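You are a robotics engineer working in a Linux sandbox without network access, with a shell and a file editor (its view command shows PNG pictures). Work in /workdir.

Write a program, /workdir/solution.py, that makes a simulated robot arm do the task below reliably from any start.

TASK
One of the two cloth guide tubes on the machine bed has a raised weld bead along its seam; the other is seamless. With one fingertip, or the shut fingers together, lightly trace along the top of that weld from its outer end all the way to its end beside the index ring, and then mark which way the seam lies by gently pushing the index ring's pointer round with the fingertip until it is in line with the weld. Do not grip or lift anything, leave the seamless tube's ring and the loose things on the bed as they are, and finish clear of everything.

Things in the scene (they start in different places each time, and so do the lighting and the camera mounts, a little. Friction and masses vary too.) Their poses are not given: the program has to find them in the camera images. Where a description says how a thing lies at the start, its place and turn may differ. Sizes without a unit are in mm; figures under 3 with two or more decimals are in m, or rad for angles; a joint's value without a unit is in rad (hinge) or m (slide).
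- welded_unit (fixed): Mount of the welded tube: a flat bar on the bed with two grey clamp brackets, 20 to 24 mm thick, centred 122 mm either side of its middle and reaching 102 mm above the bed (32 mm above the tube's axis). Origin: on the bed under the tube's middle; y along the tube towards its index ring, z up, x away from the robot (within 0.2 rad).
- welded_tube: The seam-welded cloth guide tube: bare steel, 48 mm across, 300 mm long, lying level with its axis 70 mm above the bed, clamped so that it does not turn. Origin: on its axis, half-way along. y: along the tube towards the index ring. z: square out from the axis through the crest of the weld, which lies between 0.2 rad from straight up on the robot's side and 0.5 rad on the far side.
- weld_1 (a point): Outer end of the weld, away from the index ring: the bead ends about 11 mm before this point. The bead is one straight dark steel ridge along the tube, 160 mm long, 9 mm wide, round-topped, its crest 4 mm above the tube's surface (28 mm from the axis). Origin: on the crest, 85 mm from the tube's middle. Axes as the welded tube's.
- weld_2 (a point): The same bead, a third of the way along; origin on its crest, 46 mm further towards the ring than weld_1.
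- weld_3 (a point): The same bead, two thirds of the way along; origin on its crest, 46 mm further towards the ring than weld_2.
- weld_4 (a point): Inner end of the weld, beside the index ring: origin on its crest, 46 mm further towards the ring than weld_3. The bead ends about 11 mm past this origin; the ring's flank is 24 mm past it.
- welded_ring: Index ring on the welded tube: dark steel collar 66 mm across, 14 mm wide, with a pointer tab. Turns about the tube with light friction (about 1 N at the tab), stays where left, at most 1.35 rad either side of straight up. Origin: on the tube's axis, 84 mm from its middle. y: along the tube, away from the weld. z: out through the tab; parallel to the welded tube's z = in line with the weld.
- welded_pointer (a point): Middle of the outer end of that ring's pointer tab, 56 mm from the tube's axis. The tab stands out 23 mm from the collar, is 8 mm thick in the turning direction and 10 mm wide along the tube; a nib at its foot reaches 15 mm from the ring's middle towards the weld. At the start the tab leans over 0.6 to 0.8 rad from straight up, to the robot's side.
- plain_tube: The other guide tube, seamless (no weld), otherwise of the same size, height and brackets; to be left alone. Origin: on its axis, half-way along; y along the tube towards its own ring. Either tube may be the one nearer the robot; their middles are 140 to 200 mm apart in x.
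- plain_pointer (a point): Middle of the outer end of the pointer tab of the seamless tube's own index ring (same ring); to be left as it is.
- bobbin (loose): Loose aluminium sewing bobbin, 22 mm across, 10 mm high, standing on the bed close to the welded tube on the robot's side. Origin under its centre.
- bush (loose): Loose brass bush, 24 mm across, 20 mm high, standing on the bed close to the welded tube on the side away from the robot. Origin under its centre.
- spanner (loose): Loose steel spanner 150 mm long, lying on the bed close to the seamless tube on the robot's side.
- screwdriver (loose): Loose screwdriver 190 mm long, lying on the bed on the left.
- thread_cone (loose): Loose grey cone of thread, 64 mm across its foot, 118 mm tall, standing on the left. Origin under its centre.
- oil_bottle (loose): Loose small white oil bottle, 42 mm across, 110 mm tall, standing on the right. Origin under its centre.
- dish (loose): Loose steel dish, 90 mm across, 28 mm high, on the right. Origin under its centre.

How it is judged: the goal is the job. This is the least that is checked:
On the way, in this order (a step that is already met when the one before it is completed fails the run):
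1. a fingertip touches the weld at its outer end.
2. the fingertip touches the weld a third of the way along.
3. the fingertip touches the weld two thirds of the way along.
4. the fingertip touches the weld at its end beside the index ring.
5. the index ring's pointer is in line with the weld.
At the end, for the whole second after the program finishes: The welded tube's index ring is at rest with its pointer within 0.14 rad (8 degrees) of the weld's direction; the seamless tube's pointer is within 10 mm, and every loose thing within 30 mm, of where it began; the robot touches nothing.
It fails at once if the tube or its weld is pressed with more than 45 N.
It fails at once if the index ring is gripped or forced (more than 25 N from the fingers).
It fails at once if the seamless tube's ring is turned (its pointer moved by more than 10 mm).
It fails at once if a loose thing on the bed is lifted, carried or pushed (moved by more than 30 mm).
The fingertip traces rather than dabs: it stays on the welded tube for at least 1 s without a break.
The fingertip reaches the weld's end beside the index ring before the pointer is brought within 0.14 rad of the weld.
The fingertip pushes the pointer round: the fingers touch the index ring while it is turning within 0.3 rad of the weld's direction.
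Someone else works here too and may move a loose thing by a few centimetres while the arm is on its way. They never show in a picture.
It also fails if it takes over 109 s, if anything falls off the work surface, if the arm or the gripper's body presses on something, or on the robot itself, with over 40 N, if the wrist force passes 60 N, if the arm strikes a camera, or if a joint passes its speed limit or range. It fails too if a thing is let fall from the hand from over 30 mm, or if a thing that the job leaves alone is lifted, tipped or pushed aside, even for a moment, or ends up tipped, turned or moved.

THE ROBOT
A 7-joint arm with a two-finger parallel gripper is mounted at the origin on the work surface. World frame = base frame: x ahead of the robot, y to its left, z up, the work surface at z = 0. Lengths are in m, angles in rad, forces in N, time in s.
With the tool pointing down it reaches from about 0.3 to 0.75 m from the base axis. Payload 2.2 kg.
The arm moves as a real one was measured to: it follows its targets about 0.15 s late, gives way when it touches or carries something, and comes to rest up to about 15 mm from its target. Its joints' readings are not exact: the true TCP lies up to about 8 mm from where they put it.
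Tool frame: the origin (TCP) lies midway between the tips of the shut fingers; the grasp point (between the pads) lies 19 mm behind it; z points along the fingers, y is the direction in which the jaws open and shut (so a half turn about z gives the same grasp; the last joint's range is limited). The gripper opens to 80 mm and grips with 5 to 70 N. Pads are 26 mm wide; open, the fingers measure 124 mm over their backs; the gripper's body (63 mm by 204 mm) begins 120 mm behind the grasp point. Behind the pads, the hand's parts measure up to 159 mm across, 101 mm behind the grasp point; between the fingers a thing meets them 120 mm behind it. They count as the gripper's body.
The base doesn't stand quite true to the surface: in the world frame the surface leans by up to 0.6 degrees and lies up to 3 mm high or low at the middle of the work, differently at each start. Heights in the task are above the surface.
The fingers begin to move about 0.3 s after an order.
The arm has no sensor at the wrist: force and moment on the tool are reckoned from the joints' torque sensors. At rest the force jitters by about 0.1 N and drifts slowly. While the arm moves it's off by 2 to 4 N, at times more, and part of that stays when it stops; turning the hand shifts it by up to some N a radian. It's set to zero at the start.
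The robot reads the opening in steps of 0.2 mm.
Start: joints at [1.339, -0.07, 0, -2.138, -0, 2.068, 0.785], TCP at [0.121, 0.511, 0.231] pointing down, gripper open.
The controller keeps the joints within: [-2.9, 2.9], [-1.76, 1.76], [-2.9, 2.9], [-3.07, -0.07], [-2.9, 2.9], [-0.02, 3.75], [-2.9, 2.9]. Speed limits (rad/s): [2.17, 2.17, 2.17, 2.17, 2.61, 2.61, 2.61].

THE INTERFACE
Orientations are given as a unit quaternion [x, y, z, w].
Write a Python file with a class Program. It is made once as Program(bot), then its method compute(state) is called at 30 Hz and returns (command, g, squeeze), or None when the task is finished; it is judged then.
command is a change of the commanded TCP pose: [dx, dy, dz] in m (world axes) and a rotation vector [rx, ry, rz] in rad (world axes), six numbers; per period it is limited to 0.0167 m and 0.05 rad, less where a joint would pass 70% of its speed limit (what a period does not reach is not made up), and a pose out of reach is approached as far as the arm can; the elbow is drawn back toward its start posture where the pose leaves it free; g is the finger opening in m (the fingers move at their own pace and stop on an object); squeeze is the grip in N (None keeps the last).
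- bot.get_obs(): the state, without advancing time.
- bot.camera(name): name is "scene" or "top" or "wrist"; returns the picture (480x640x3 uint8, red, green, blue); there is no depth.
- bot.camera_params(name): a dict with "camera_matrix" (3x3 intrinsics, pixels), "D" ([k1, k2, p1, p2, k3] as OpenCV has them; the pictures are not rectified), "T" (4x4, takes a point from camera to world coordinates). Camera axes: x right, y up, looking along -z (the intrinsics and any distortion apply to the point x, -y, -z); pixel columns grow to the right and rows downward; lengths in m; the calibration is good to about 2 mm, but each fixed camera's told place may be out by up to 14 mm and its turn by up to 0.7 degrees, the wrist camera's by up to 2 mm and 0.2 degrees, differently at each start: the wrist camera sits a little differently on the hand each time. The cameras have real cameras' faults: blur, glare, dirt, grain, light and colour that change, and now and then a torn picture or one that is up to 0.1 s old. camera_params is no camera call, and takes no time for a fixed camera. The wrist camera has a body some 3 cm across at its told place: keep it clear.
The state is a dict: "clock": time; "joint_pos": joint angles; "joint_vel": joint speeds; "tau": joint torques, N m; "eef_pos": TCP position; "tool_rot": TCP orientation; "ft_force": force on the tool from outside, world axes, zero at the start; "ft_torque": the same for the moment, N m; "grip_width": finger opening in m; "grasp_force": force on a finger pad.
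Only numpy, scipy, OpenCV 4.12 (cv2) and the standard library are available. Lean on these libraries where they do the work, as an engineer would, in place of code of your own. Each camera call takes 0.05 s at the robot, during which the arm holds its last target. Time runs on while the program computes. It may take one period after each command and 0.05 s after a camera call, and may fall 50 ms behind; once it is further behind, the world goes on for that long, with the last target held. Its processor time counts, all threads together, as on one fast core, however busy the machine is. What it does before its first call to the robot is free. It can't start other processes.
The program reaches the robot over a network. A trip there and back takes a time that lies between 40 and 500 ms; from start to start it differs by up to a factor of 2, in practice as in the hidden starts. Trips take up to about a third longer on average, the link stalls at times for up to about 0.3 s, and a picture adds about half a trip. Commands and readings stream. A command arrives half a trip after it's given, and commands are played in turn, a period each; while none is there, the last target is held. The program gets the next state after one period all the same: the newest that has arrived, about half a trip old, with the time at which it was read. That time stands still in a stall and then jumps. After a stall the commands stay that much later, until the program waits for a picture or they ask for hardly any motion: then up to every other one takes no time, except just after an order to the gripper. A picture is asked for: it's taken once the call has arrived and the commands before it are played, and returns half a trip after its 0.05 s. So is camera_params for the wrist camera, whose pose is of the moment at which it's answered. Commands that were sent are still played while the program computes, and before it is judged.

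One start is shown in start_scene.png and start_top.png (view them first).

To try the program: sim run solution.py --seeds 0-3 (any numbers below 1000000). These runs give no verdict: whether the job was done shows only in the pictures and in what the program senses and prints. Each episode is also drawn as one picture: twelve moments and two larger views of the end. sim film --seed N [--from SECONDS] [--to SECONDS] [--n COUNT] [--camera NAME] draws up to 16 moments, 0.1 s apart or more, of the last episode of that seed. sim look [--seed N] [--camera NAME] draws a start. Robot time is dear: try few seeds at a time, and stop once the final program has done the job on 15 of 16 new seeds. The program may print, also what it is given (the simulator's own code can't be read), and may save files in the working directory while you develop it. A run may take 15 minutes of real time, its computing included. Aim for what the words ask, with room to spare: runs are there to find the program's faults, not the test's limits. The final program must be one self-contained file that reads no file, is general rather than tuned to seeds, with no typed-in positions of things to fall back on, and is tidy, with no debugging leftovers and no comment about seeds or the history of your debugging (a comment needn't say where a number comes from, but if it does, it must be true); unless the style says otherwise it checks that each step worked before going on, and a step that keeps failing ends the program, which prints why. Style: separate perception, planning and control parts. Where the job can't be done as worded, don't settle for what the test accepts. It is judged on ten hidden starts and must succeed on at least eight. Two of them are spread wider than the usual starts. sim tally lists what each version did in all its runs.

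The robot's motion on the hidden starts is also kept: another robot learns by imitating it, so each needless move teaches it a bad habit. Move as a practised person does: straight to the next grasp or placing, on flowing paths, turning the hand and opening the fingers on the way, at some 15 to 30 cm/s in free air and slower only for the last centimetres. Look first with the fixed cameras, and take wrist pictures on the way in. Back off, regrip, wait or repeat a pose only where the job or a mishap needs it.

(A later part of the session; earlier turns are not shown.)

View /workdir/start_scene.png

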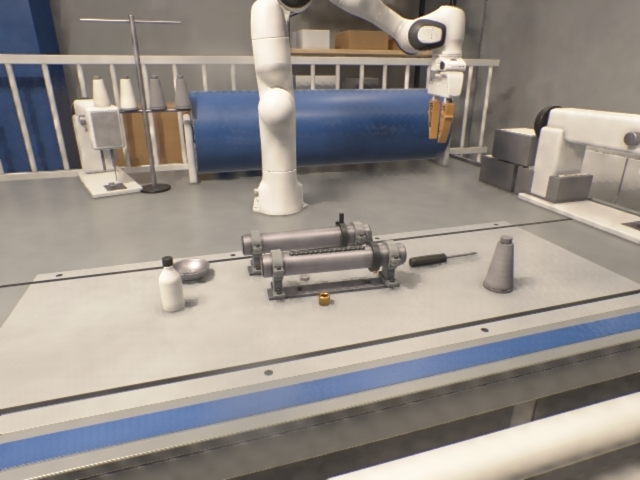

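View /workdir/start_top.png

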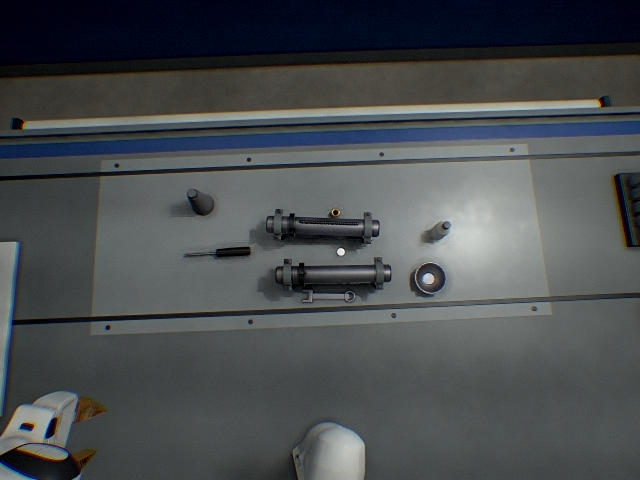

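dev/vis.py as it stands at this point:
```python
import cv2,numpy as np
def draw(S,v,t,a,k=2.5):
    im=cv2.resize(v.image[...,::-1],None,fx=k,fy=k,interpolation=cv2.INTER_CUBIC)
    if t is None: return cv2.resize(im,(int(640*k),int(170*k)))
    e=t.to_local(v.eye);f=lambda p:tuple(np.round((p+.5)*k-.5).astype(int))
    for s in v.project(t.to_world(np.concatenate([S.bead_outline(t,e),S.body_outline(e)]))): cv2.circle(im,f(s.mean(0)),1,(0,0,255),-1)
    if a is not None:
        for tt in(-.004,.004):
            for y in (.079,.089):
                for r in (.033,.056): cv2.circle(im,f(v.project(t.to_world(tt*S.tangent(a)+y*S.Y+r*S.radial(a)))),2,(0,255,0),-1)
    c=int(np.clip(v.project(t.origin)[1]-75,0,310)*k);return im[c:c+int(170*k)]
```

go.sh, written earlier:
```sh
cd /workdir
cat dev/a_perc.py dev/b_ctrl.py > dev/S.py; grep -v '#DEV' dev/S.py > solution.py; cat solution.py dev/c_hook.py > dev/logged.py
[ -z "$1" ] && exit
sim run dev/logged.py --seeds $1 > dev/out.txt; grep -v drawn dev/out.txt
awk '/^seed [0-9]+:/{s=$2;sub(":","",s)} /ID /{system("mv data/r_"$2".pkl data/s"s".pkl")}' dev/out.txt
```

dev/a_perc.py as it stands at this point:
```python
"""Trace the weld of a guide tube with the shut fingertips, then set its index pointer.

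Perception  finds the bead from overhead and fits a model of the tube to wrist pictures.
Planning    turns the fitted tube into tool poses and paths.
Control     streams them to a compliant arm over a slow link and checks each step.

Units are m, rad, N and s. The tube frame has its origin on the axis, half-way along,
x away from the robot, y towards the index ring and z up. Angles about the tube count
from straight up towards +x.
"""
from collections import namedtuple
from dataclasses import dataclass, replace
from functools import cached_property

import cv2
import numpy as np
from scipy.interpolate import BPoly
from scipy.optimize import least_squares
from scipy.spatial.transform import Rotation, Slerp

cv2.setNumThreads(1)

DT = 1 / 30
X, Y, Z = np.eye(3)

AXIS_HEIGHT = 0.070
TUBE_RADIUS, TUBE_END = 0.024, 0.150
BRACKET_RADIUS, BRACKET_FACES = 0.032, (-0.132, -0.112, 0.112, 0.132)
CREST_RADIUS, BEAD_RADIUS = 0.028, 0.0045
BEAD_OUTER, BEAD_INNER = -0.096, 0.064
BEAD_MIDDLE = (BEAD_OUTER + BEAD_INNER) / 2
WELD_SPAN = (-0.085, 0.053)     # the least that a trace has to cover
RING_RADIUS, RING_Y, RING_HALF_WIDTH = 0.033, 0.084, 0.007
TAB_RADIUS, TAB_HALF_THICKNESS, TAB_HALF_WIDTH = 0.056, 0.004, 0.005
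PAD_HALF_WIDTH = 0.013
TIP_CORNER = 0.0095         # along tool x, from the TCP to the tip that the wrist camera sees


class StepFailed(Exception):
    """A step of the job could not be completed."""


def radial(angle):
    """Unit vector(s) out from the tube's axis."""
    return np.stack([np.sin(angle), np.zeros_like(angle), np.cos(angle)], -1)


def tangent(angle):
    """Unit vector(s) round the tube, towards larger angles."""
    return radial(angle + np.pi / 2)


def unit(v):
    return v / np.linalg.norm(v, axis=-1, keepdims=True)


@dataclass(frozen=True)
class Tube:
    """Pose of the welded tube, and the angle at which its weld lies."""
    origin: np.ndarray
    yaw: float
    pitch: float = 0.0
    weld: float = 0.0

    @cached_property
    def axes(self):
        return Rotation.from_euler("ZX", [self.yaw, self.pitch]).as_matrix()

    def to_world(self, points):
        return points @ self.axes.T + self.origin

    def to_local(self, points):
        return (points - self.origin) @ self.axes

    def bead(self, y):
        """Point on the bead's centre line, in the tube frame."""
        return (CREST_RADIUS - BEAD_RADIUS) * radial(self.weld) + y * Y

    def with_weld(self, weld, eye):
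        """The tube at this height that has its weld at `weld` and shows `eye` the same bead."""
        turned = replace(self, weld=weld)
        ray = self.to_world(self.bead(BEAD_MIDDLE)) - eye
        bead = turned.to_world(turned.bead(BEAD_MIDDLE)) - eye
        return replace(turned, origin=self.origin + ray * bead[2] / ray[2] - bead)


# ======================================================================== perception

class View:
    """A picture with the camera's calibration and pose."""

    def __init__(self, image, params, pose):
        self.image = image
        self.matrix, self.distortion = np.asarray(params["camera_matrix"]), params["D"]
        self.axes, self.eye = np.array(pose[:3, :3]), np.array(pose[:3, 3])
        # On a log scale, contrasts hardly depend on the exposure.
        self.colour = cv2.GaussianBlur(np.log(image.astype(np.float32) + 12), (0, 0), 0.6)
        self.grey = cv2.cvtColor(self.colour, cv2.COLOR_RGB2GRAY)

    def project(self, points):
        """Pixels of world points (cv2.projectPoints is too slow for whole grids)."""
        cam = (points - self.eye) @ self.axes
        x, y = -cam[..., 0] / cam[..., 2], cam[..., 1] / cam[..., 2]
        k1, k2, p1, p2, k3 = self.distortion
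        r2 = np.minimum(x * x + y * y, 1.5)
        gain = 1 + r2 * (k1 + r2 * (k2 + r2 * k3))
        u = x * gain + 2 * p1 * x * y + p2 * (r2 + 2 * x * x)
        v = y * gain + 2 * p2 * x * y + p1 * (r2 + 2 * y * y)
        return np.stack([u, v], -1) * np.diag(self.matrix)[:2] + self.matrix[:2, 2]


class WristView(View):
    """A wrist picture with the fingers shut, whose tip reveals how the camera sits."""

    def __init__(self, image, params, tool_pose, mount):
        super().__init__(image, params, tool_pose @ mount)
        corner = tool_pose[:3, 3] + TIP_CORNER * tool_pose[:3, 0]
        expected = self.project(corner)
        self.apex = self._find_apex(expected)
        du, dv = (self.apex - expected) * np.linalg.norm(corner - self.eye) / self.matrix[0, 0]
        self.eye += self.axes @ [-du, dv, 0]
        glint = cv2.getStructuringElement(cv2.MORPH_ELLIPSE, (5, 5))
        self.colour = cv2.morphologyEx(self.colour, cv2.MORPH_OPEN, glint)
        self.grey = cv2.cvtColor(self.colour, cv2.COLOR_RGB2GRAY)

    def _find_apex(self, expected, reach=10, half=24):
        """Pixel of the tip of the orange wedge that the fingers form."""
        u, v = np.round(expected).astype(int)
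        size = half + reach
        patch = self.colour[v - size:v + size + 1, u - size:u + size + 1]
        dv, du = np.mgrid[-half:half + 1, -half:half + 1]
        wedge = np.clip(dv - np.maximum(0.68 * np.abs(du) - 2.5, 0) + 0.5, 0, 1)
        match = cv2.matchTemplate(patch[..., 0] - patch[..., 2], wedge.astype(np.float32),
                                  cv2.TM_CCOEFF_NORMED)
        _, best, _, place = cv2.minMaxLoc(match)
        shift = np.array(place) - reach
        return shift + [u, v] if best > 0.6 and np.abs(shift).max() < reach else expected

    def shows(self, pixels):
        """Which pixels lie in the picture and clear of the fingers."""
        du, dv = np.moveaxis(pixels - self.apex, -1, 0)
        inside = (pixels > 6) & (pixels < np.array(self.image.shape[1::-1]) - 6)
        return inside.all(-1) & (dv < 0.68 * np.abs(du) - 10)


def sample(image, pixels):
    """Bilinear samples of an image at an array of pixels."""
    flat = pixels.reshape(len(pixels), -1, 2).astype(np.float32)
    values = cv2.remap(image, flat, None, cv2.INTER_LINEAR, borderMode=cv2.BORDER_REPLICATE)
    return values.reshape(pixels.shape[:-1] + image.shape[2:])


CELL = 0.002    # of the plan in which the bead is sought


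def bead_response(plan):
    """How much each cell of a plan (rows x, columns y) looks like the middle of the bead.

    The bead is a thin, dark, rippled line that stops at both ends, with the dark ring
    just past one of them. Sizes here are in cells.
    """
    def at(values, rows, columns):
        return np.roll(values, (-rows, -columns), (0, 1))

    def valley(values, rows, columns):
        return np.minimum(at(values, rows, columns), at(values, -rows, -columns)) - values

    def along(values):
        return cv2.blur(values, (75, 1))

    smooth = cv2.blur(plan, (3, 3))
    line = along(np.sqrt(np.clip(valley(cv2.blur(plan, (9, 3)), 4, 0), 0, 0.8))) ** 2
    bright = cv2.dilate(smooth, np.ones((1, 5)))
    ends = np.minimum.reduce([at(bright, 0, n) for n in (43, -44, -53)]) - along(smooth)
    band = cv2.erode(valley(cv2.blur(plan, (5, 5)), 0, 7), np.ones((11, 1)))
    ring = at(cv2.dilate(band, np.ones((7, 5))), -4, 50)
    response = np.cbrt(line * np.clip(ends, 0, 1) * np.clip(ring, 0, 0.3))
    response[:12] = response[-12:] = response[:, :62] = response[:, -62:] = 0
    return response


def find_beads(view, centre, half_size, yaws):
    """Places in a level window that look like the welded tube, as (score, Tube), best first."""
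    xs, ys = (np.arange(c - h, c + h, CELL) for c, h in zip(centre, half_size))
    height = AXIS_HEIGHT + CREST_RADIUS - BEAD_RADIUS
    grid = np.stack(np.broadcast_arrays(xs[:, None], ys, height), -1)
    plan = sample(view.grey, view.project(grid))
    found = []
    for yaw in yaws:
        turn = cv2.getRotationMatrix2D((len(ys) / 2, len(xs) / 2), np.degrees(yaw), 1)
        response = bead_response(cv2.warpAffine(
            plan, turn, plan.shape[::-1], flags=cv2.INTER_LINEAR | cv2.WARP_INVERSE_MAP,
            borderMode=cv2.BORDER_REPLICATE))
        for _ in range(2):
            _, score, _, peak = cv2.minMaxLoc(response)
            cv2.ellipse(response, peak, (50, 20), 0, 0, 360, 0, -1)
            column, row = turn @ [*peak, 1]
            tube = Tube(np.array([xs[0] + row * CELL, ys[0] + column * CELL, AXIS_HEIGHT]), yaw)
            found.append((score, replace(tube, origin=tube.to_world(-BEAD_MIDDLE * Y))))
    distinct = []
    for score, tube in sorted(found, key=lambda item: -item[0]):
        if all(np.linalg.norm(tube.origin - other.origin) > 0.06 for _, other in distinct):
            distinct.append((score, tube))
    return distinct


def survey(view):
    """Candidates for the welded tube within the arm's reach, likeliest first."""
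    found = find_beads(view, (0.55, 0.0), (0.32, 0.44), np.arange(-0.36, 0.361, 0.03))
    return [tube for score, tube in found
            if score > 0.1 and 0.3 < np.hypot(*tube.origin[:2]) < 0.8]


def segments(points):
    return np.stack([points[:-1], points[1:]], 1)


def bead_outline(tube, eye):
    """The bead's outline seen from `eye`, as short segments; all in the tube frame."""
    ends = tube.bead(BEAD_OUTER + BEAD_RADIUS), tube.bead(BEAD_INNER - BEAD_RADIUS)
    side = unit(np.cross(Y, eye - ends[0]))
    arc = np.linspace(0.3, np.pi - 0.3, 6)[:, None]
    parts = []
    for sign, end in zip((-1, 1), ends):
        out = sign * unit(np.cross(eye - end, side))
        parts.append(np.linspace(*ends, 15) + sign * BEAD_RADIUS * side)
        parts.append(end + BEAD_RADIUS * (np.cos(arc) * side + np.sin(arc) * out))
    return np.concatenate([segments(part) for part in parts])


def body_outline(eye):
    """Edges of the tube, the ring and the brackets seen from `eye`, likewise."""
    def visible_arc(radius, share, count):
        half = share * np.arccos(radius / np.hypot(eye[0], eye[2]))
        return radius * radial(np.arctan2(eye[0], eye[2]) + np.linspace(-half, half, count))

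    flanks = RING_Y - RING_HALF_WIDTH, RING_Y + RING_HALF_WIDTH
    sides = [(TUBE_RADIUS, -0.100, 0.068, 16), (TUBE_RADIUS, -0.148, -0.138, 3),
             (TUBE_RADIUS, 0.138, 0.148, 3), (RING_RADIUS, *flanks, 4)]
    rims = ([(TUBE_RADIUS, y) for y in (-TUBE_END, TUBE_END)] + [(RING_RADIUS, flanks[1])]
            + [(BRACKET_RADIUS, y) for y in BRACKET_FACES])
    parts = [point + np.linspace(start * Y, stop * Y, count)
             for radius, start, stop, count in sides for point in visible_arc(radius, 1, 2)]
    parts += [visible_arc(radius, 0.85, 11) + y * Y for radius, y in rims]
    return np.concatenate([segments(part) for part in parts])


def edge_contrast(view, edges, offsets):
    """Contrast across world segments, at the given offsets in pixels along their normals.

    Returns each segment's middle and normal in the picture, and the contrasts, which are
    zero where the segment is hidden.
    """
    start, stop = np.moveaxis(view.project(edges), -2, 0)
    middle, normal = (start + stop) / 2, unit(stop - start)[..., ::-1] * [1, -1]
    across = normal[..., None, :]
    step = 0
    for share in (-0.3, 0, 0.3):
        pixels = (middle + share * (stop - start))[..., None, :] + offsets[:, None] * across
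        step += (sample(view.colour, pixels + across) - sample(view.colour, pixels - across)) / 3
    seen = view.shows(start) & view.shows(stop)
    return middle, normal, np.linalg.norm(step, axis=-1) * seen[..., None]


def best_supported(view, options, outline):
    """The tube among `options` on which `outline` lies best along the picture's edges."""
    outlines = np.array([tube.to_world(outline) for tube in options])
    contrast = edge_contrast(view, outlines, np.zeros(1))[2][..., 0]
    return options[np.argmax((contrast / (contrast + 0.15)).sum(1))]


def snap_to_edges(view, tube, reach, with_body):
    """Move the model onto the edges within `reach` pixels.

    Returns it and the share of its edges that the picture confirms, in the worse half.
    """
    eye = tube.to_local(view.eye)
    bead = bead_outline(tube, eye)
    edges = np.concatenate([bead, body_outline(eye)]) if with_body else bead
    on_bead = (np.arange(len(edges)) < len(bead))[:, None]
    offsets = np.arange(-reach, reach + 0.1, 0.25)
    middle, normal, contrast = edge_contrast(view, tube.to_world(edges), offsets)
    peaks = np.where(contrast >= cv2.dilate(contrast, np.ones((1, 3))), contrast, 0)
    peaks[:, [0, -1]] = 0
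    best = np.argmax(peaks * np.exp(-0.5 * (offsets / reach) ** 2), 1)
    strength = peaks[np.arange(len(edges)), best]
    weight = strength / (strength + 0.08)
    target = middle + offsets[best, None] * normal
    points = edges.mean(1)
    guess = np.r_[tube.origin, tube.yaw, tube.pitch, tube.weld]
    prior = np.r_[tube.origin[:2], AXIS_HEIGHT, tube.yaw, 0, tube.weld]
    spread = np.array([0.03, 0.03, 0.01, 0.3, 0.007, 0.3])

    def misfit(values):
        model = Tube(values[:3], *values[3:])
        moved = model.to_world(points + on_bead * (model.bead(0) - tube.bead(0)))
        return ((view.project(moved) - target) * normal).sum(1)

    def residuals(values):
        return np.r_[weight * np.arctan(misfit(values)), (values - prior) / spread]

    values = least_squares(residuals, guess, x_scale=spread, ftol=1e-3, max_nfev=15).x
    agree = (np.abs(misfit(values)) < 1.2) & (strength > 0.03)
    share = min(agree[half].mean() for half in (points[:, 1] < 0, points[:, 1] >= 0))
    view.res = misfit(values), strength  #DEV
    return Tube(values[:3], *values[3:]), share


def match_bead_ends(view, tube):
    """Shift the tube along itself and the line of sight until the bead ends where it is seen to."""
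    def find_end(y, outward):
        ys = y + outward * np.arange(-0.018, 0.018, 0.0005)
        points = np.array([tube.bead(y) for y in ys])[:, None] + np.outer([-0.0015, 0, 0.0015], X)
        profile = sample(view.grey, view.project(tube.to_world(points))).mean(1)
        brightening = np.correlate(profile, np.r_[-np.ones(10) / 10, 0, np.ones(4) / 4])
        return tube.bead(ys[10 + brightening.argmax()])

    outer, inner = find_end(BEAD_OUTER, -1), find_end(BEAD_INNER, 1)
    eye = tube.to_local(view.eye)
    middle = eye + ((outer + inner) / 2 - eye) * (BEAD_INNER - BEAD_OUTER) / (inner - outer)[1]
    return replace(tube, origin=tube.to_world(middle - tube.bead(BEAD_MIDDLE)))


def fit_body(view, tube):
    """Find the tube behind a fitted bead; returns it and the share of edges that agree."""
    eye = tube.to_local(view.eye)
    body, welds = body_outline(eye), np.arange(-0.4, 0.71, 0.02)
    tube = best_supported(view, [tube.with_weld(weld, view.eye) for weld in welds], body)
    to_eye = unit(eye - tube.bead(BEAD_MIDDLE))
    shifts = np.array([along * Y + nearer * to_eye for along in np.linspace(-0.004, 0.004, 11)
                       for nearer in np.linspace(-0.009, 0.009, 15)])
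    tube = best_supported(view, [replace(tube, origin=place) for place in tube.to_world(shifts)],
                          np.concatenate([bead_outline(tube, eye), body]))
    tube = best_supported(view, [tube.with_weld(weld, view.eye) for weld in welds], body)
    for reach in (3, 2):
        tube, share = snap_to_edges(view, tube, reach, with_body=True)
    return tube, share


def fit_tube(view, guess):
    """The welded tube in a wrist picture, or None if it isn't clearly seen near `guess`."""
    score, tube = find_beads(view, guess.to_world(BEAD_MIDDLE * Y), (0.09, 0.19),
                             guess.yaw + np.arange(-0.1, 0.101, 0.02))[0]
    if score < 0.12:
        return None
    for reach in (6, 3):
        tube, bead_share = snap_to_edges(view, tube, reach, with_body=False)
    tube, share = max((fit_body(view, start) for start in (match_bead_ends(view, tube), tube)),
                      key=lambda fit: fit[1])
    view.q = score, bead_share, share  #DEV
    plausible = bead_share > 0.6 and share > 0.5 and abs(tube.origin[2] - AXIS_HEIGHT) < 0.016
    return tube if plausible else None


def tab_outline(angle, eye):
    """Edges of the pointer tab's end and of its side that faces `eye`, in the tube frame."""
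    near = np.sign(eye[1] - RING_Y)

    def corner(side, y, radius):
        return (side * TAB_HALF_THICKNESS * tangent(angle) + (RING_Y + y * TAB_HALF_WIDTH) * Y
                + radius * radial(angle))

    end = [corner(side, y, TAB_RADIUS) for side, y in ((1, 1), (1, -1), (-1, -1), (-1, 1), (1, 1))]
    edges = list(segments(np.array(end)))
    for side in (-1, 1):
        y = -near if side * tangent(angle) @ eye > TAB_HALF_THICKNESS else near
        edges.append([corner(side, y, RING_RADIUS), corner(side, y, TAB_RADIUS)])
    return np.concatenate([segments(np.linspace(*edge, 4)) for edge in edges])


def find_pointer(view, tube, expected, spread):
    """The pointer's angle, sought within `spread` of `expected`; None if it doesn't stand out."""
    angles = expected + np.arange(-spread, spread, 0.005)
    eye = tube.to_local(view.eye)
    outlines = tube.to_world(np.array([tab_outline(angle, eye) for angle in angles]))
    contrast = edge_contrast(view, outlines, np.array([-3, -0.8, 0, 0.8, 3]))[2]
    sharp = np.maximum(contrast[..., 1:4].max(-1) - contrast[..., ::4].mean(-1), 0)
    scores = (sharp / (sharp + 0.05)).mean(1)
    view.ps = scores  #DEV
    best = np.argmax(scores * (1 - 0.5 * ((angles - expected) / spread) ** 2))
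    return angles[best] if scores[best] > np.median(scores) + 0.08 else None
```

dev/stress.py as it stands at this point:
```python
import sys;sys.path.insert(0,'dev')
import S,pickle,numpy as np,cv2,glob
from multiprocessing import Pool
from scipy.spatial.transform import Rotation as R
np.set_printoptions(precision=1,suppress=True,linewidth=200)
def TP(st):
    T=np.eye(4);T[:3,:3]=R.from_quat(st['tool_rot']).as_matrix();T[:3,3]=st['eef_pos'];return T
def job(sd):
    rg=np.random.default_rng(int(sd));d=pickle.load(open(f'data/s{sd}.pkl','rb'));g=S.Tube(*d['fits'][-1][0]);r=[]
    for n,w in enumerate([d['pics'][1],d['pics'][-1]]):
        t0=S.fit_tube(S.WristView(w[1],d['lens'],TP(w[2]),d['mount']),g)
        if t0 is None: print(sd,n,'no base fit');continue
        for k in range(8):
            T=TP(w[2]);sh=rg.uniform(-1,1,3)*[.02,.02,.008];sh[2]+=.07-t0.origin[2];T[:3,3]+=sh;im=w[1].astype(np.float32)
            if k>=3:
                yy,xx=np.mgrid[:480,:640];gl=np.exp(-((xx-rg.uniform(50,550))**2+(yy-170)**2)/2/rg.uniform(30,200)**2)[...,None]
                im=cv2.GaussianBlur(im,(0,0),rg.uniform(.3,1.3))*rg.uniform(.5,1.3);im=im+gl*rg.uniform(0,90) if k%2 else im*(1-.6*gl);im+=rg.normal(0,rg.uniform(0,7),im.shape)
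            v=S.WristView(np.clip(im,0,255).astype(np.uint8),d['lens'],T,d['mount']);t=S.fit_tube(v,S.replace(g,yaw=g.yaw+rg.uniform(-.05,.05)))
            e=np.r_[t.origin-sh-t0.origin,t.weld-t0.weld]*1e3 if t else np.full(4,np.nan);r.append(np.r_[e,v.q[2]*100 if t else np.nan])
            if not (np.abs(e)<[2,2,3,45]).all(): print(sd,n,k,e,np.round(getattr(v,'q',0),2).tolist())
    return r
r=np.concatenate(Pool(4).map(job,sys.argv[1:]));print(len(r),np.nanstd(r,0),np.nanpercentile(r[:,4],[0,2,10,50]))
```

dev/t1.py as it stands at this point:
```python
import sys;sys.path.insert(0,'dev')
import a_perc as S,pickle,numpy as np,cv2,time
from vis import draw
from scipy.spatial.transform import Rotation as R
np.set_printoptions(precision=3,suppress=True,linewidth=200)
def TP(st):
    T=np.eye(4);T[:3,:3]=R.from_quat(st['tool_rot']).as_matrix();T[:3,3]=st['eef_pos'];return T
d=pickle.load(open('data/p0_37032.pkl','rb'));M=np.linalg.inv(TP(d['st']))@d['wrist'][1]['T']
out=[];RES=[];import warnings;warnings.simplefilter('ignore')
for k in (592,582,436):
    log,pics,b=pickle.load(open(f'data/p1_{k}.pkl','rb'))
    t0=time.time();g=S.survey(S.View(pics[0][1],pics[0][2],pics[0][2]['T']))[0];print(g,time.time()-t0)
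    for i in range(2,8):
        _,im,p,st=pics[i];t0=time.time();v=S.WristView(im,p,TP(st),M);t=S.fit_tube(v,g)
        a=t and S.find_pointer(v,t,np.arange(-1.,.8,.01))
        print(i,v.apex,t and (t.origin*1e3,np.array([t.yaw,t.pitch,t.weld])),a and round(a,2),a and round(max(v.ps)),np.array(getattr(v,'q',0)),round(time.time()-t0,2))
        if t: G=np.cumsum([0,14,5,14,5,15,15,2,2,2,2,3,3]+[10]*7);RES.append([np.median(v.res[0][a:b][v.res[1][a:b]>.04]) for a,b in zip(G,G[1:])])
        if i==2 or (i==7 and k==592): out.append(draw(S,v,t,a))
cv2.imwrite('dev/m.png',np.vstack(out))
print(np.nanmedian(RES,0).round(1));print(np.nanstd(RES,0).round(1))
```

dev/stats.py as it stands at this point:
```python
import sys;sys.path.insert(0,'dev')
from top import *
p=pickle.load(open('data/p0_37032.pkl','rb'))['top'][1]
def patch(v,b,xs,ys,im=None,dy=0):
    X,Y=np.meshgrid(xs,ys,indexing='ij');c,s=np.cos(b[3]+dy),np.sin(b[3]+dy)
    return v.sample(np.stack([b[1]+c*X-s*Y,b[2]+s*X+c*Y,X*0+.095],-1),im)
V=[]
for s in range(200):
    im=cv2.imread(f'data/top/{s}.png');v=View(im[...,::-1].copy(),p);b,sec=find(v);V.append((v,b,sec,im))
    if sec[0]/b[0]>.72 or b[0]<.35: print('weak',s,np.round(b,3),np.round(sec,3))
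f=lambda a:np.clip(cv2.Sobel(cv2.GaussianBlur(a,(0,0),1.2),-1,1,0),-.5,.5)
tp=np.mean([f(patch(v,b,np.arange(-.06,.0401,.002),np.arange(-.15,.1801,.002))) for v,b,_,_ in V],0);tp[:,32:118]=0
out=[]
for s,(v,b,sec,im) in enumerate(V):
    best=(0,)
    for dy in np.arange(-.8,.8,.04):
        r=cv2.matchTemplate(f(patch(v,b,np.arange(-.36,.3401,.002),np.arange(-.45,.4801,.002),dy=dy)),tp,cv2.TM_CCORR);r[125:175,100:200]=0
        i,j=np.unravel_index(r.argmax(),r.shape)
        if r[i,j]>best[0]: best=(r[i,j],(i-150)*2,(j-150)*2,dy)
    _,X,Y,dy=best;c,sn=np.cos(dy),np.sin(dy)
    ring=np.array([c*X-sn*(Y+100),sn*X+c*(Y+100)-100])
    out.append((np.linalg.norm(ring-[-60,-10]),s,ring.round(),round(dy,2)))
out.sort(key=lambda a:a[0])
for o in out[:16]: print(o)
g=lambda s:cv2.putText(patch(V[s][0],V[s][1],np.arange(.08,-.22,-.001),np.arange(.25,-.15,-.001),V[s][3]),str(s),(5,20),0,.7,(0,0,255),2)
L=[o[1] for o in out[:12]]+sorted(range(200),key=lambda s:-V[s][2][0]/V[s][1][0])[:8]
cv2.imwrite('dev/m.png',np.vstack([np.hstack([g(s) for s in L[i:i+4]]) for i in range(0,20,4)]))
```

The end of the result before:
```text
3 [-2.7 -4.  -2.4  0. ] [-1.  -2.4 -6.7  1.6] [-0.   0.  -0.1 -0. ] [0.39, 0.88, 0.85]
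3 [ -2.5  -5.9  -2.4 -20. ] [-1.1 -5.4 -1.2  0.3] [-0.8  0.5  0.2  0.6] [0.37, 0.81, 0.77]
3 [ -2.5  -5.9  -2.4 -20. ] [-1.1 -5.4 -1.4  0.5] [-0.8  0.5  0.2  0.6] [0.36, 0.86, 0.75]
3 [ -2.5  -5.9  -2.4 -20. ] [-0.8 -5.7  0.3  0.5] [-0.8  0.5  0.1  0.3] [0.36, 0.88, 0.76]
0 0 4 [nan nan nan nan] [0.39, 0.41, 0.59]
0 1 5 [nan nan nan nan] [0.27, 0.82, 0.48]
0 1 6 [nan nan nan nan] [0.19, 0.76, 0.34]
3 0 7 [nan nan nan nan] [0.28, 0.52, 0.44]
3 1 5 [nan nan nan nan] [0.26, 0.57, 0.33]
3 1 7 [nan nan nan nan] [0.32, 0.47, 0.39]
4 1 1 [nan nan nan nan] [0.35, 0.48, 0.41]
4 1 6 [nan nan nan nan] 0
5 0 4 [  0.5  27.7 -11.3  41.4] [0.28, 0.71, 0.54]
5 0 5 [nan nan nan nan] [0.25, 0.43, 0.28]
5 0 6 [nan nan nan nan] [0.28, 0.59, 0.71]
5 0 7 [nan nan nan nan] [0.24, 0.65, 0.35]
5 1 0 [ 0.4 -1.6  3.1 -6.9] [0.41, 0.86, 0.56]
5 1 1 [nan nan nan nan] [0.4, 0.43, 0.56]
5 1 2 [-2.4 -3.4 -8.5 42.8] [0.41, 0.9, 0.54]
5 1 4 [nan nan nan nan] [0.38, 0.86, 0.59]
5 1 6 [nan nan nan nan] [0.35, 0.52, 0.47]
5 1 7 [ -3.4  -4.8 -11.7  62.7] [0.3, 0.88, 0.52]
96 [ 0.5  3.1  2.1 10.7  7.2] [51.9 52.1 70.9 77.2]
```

```bash
cd /workdir; python3 - <<'E'
def rep(a,b):
    global s
    assert s.count(a)==1,a
    s=s.replace(a,b)
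s=open('dev/a_perc.py').read()
a=s.index("def match_bead_ends");b=s.index("def tab_outline")
s=s[:a]+'''def bead_darkness(view, tube, offsets, ys):
    """How much darker than its two sides a bead would be, at sideways offsets and along `ys`."""
    side = unit(np.cross(Y, tube.to_local(view.eye) - tube.bead(0)))
    centres = tube.bead(0) + offsets[:, None, None] * side + ys[:, None] * Y

    def shade(*distances):
        return np.mean([sample(view.grey, view.project(tube.to_world(centres + d * side)))
                        for d in distances], 0)

    inside = shade(-0.0033, -0.002, 0.002, 0.0033)
    return shade(-0.0063) - inside, shade(0.0063) - inside, side


def fit_bead(view, tube):
    """Lay the model's bead on the dark line in the picture, sides first and then ends."""
    offsets, ys = np.arange(-0.008, 0.008, 0.0003), np.linspace(-0.064, 0.064, 96) + BEAD_MIDDLE
    left, right, side = bead_darkness(view, tube, offsets, ys)
    left, right = (np.maximum(part.reshape(-1, 8, 12).mean(2), 0) for part in (left, right))
    slope, offset = siegelslopes(offsets[(left * right).argmax(0)], ys.reshape(8, 12).mean(1))
    tube = replace(tube, origin=tube.to_world(offset / side[0] * X), yaw=tube.yaw - slope / side[0])

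    ys = np.arange(-0.115, 0.115, 0.0005) + BEAD_MIDDLE
    darkness = np.mean(bead_darkness(view, tube, np.zeros(1), ys)[:2], 0)[0]
    evidence = np.cumsum(np.clip(darkness / max(np.median(darkness), 0.01), 0, 0.8) - 0.4)
    spans = np.array([(i, i + n) for n in range(290, 341) for i in range(len(ys) - n)])
    outer, inner = ys[spans[np.diff(evidence[spans]).argmax()]] + [-0.001, 0.001]
    eye = tube.to_local(view.eye)
    ray = (tube.bead((outer + inner) / 2) - eye) * (BEAD_INNER - BEAD_OUTER) / (inner - outer)
    return replace(tube, origin=tube.to_world(eye + ray - tube.bead(BEAD_MIDDLE)))


def fit_tube(view, guess):
    """The welded tube in a wrist picture, or None if it isn't clearly seen near `guess`."""
    score, tube = find_beads(view, guess.to_world(BEAD_MIDDLE * Y), (0.09, 0.19),
                             guess.yaw + np.arange(-0.1, 0.101, 0.02))[0]
    if score < 0.08:
        return None
    tube = fit_bead(view, tube)
    view.t1 = tube  #DEV
    eye = tube.to_local(view.eye)
    body, welds = body_outline(eye), np.arange(-0.4, 0.71, 0.02)
    to_eye = unit(eye - tube.bead(BEAD_MIDDLE))
    shifts = np.array([along * Y + nearer * to_eye for along in np.linspace(-0.004, 0.004, 11)
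                       for nearer in np.linspace(-0.012, 0.012, 19)])
    tube = best_supported(view, [tube.with_weld(weld, view.eye) for weld in welds], body)
    tube = best_supported(view, [replace(tube, origin=place) for place in tube.to_world(shifts)],
                          np.concatenate([bead_outline(tube, eye), body]))
    tube = best_supported(view, [tube.with_weld(weld, view.eye) for weld in welds], body)
    for reach in (3, 2):
        tube, bead_share, share = snap_to_edges(view, tube, reach)
    view.q = score, bead_share, share; view.t2 = tube  #DEV
    plausible = bead_share > 0.65 and share > 0.45 and abs(tube.origin[2] - AXIS_HEIGHT) < 0.018
    return tube if plausible else None


'''+s[b:]
rep("def snap_to_edges(view, tube, reach, with_body):","def snap_to_edges(view, tube, reach):")
rep(" if with_body else bead","")
rep("Returns it and the share of its edges that the picture confirms, in the worse half.","Returns it with the shares of the bead's edges, and of the edges in the tube's worse\n    half, that the picture confirms.")
rep("*values[3:]), share","*values[3:]), agree[:len(bead)].mean(), share")
rep("Rotation, Slerp\n","Rotation, Slerp\nfrom scipy.stats import siegelslopes\n")
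open('dev/a_perc.py','w').write(s)
s=open('dev/stress.py').read()
rep("print(sd,n,k,e,np.round(getattr(v,'q',0),2).tolist())","print(sd,n,k,t is not None,[np.r_[x.origin-sh-t0.origin,x.weld-t0.weld]*1e3 for x in ((v.t1,v.t2) if hasattr(v,'q') else ())],np.round(getattr(v,'q',0),2).tolist());cv2.imwrite(f'/tmp/f_{sd}_{n}_{k}.png',draw(S,v,getattr(v,'t2',None),None,1.5))")
rep("from multi","from vis import draw\nfrom multi")
s+='''
import os
F=sorted(glob.glob('/tmp/f_*.png'));I=[cv2.putText(cv2.imread(f),f,(5,20),0,.6,(0,255,255)) for f in F[:12]];[os.remove(f) for f in F]
if len(I)%2: I.append(I[0]*0)
if I: cv2.imwrite('dev/m.png',np.vstack([np.hstack(I[i:i+2]) for i in range(0,len(I),2)]))
'''
open('dev/stress.py','w').write(s)
E
bash dev/go.sh; OMP_NUM_THREADS=1 python3 dev/stress.py 0 1 2 3 4 5
```

View /workdir/dev/m.png

```text
3 0 7 False [array([ 20.1,  -9.1,  20.3, 141.1]), array([  3.3,  -8.5,  15.1, 940.2])] [0.28, 0.55, 0.36]
3 1 5 False [array([ 20.8,   6.8,  15.7, 122.4]), array([ 15.1,   6.4,  17.3, 368.6])] [0.26, 0.61, 0.43]
3 1 7 False [array([ 21.7,  -5.8,  22.1, 122.4]), array([  5.1, -10.8,  17.5, 886. ])] [0.32, 0.47, 0.34]
4 1 6 False [] 0
5 0 3 False [array([  14.8,   -0.1,   11.5, -467.3]), array([ 1.1, -0.2, -1.1,  5.4])] [0.42, 0.66, 0.44]
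5 0 4 False [array([  16.1,    6. ,    8. , -467.3]), array([  6.8,   3.2,  11.2, -68.6])] [0.28, 0.61, 0.38]
5 0 5 False [array([ -14.6,   20.2,  -12.9, -467.3]), array([ -22.4,   18.4,  -19.3, -246.6])] [0.26, 0.47, 0.42]
5 0 6 True [array([  15.4,   -0.1,   13.2, -467.3]), array([ 0.5, -0.1,  0.5, 70.7])] [0.28, 0.68, 0.48]
5 0 7 True [array([ -10.4,    9.4,   11.2, -467.3]), array([  -6.5,    5.2,   15.8, -633.7])] [0.23, 0.71, 0.45]
5 1 0 False [array([  13.9,    2.8,   17. , -461.1]), array([  3.2,   5.1,  10.8, -52.4])] [0.42, 0.84, 0.43]
5 1 5 False [array([  14.3,    0.4,   17.5, -461.1]), array([  2.8,   5. ,  10.2, -29.6])] [0.37, 0.89, 0.41]
96 [ 0.7  0.6  1.7 68.   6. ] [45.2 62.6 70.9 76.7]
```

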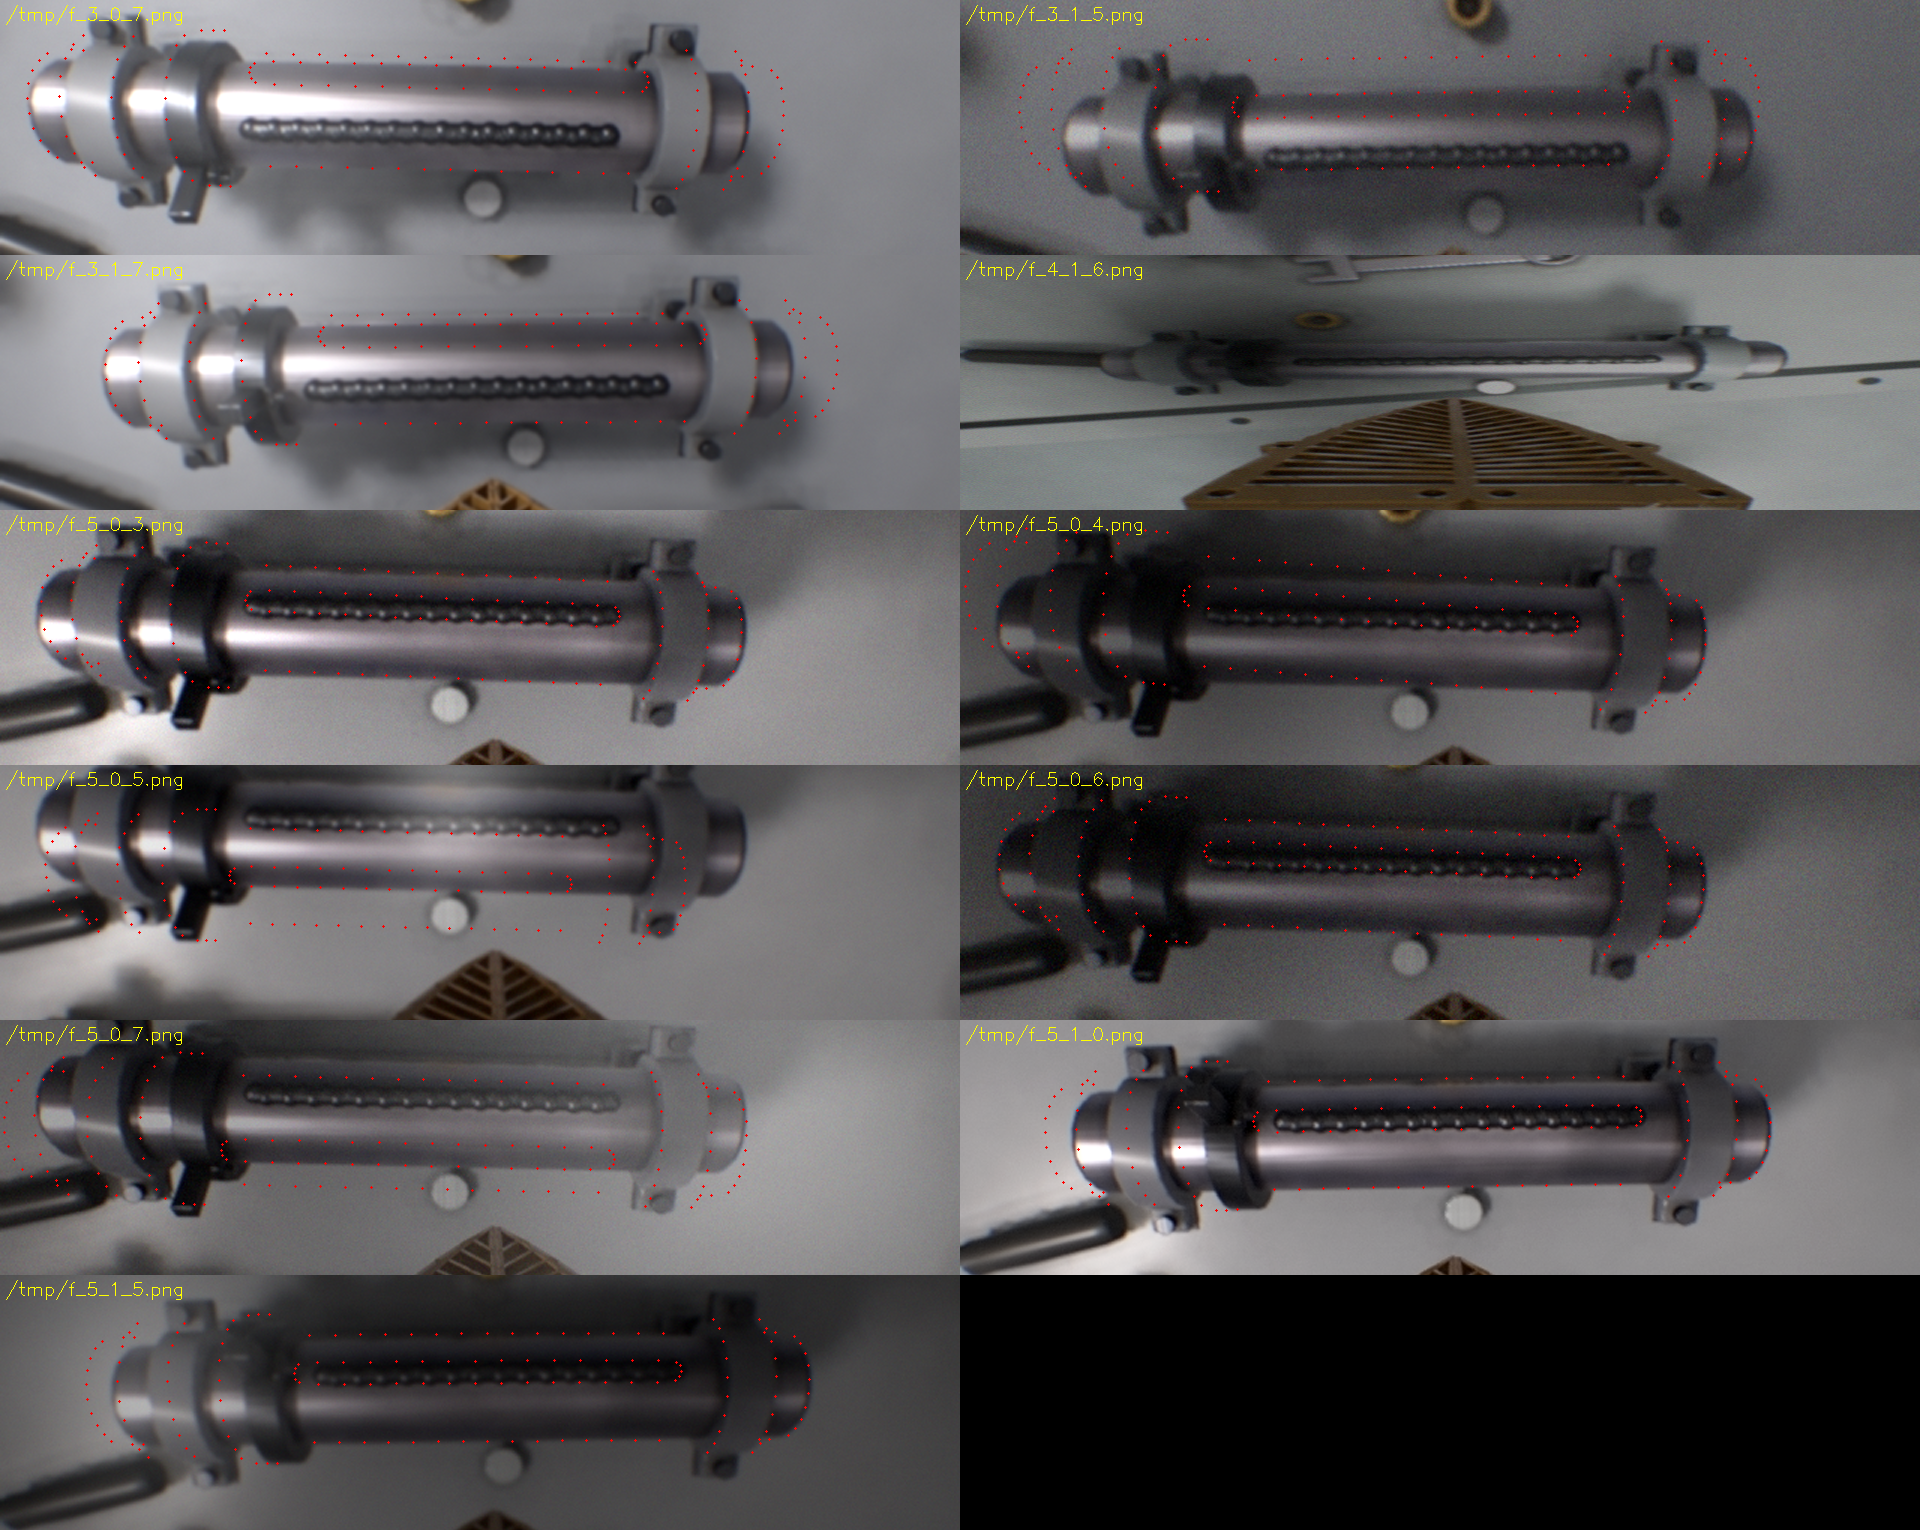

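```bash
cd /workdir; python3 - <<'E'
def rep(a,b):
    global s
    assert s.count(a)==1,a
    s=s.replace(a,b)
s=open('dev/a_perc.py').read()
rep('''    response = np.cbrt(line * np.clip(ends, 0, 1) * np.clip(ring, 0, 0.3))
''','''    rough = cv2.blur(np.abs(plan - cv2.blur(plan, (5, 1))), (5, 3))
    ripple = along(np.sqrt(np.abs(rough))) ** 2
    ripple -= 0.8 * np.minimum(at(ripple, 5, 0), at(ripple, -5, 0))
    response = np.sqrt(np.sqrt(line * np.clip(ends, 0, 1) * np.clip(10 * ripple, 0, 1)
                               * np.clip(ring + 0.03, 0.003, 0.3)))
''')
rep('''        self.colour = cv2.morphologyEx(self.colour, cv2.MORPH_OPEN, glint)
        self.grey = cv2.cvtColor(self.colour, cv2.COLOR_RGB2GRAY)
''','''        self.colour = cv2.morphologyEx(self.colour, cv2.MORPH_OPEN, glint)
''')
rep('''        return np.mean([sample(view.grey, view.project(tube.to_world(centres + d * side)))
                        for d in distances], 0)''','''        return np.mean([sample(view.colour, view.project(tube.to_world(centres + d * side)))
                        for d in distances], (0, 3))''')
a=s.index("    darkness = np.mean(bead_darkness");b=s.index("    view.t1 = tube")
s=s[:a]+'''    darkness = np.minimum(*bead_darkness(view, tube, np.zeros(1), ys)[:2])[0]
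    evidence = np.clip(darkness / max(np.median(darkness), 0.01), 0, 1)
    length = round((BEAD_INNER - BEAD_OUTER) / 0.0005)
    outer = ys[np.correlate(evidence, np.hanning(length) ** 0.1).argmax()]
    return replace(tube, origin=tube.to_world((outer - BEAD_OUTER) * Y))


def fit_body(view, tube):
    """Find the tube under a fitted bead; returns it and the share of its edges confirmed."""
'''+s[b:]
rep("np.linspace(-0.004, 0.004, 11)","np.linspace(-0.005, 0.005, 13)")
rep("np.linspace(-0.012, 0.012, 19)","np.linspace(-0.014, 0.014, 23)")
a=s.index("        tube, bead_share, share = snap");b=s.index("def tab_outline")
s=s[:a]+'''        tube, share = snap_to_edges(view, tube, reach)
    return tube, share


def fit_tube(view, guess):
    """The welded tube in a wrist picture, or None if it isn't clearly seen near `guess`."""
    found = find_beads(view, guess.to_world(BEAD_MIDDLE * Y), (0.09, 0.19),
                       guess.yaw + np.arange(-0.1, 0.101, 0.02), apart=0.012)
    best, best_share = None, 0.5
    view.q = [found[0][0], 0, 0]; view.t1 = view.t2 = guess  #DEV
    for tube in [tube for score, tube in found[:3] if score > max(0.1, 0.6 * found[0][0])]:
        tube, share = fit_body(view, fit_bead(view, tube))
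        if share > view.q[2]: view.q = found[0][0], found[1][0], share; view.t2 = tube  #DEV
        if share > best_share and -0.4 < tube.weld < 0.7:
            best, best_share = tube, share
        if best_share > 0.65:
            break
    return best


'''+s[b:]
rep("*values[3:]), agree[:len(bead)].mean(), share","*values[3:]), share")
rep("Returns it with the shares of the bead's edges, and of the edges in the tube's worse\n    half, that the picture confirms.","Returns it and the share of edges that the picture confirms, in whichever is worst of\n    the bead and the tube's two halves.")
rep("min(agree[half].mean() for half in (points[:, 1] < 0, points[:, 1] >= 0))","min(agree[part].mean() for part in (on_bead[:, 0], points[:, 1] < 0, points[:, 1] > 0))")
rep("def find_beads(view, centre, half_size, yaws):","def find_beads(view, centre, half_size, yaws, apart):")
rep("(50, 20), 0, 0","(50, round(apart / CELL)), 0, 0")
rep("other.origin) > 0.06 for","other.origin) > apart for")
rep("np.arange(-0.36, 0.361, 0.03))","np.arange(-0.36, 0.361, 0.03), apart=0.06)")
open('dev/a_perc.py','w').write(s)
E
cat > dev/toptest.py <<'E'
import sys;sys.path.insert(0,'dev')
import S,top,pickle,numpy as np,cv2
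from multiprocessing import Pool
p=pickle.load(open('data/p0_37032.pkl','rb'))['top'][1]
def job(s):
    im=cv2.imread(f'data/top/{s}.png')[...,::-1].copy();b,_=top.find(top.View(im,p))
    f=S.find_beads(S.View(im,p,p['T']),(.55,0),(.32,.44),np.arange(-.36,.361,.03),.06)
    return s,f[0][0],f[1][0]/f[0][0],np.linalg.norm(f[0][1].to_world(S.BEAD_MIDDLE*S.Y)[:2]-b[1:3])
r=np.array(Pool(4).map(job,range(200)));np.set_printoptions(precision=3,suppress=True)
print(r[np.argsort(-r[:,2])[:6]]);print(r[np.argsort(r[:,1])[:3]]);print(r[np.argsort(-r[:,3])[:3]])
E
bash dev/go.sh; export OMP_NUM_THREADS=1; python3 dev/toptest.py; python3 dev/stress.py 0 1 2 3 4 5
```

```text
[[127.      0.222   0.946   0.351]
 [ 94.      0.247   0.904   0.002]
 [ 39.      0.23    0.893   0.213]
 [123.      0.233   0.859   0.   ]
 [  9.      0.449   0.818   0.002]
 [131.      0.415   0.785   0.008]]
[[168.      0.121   0.736   0.   ]
 [116.      0.189   0.548   0.004]
 [125.      0.203   0.676   0.004]]
[[127.      0.222   0.946   0.351]
 [ 39.      0.23    0.893   0.213]
 [ 98.      0.419   0.539   0.012]]
4 1 3 False [array([   4.2,   11.6,   -6.2, -148.4]), array([   7.7,   16.5,   -7.9, -263.9])] [0.24, 0.07, 0.48]
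4 1 4 True [array([  10.6,   34.6,    2.5, -148.4]), array([  7.8,  37.6,   1.2, -23. ])] [0.29, 0.09, 0.61]
4 1 6 False [array([  3.4, -13.2,   4.4,  -0.4]), array([  3.4, -13.2,   4.4,  -0.4])] [0.1, 0.0, 0.0]
5 0 5 False [array([ -13.6,    1.3,    1. , -465.8]), array([  -9.6,   18.5,   -4.5, -626.3])] [0.22, 0.19, 0.48]
96 [0.8 3.9 0.2 5.  4.4] [60.8 67.8 70.9 76.7]
```

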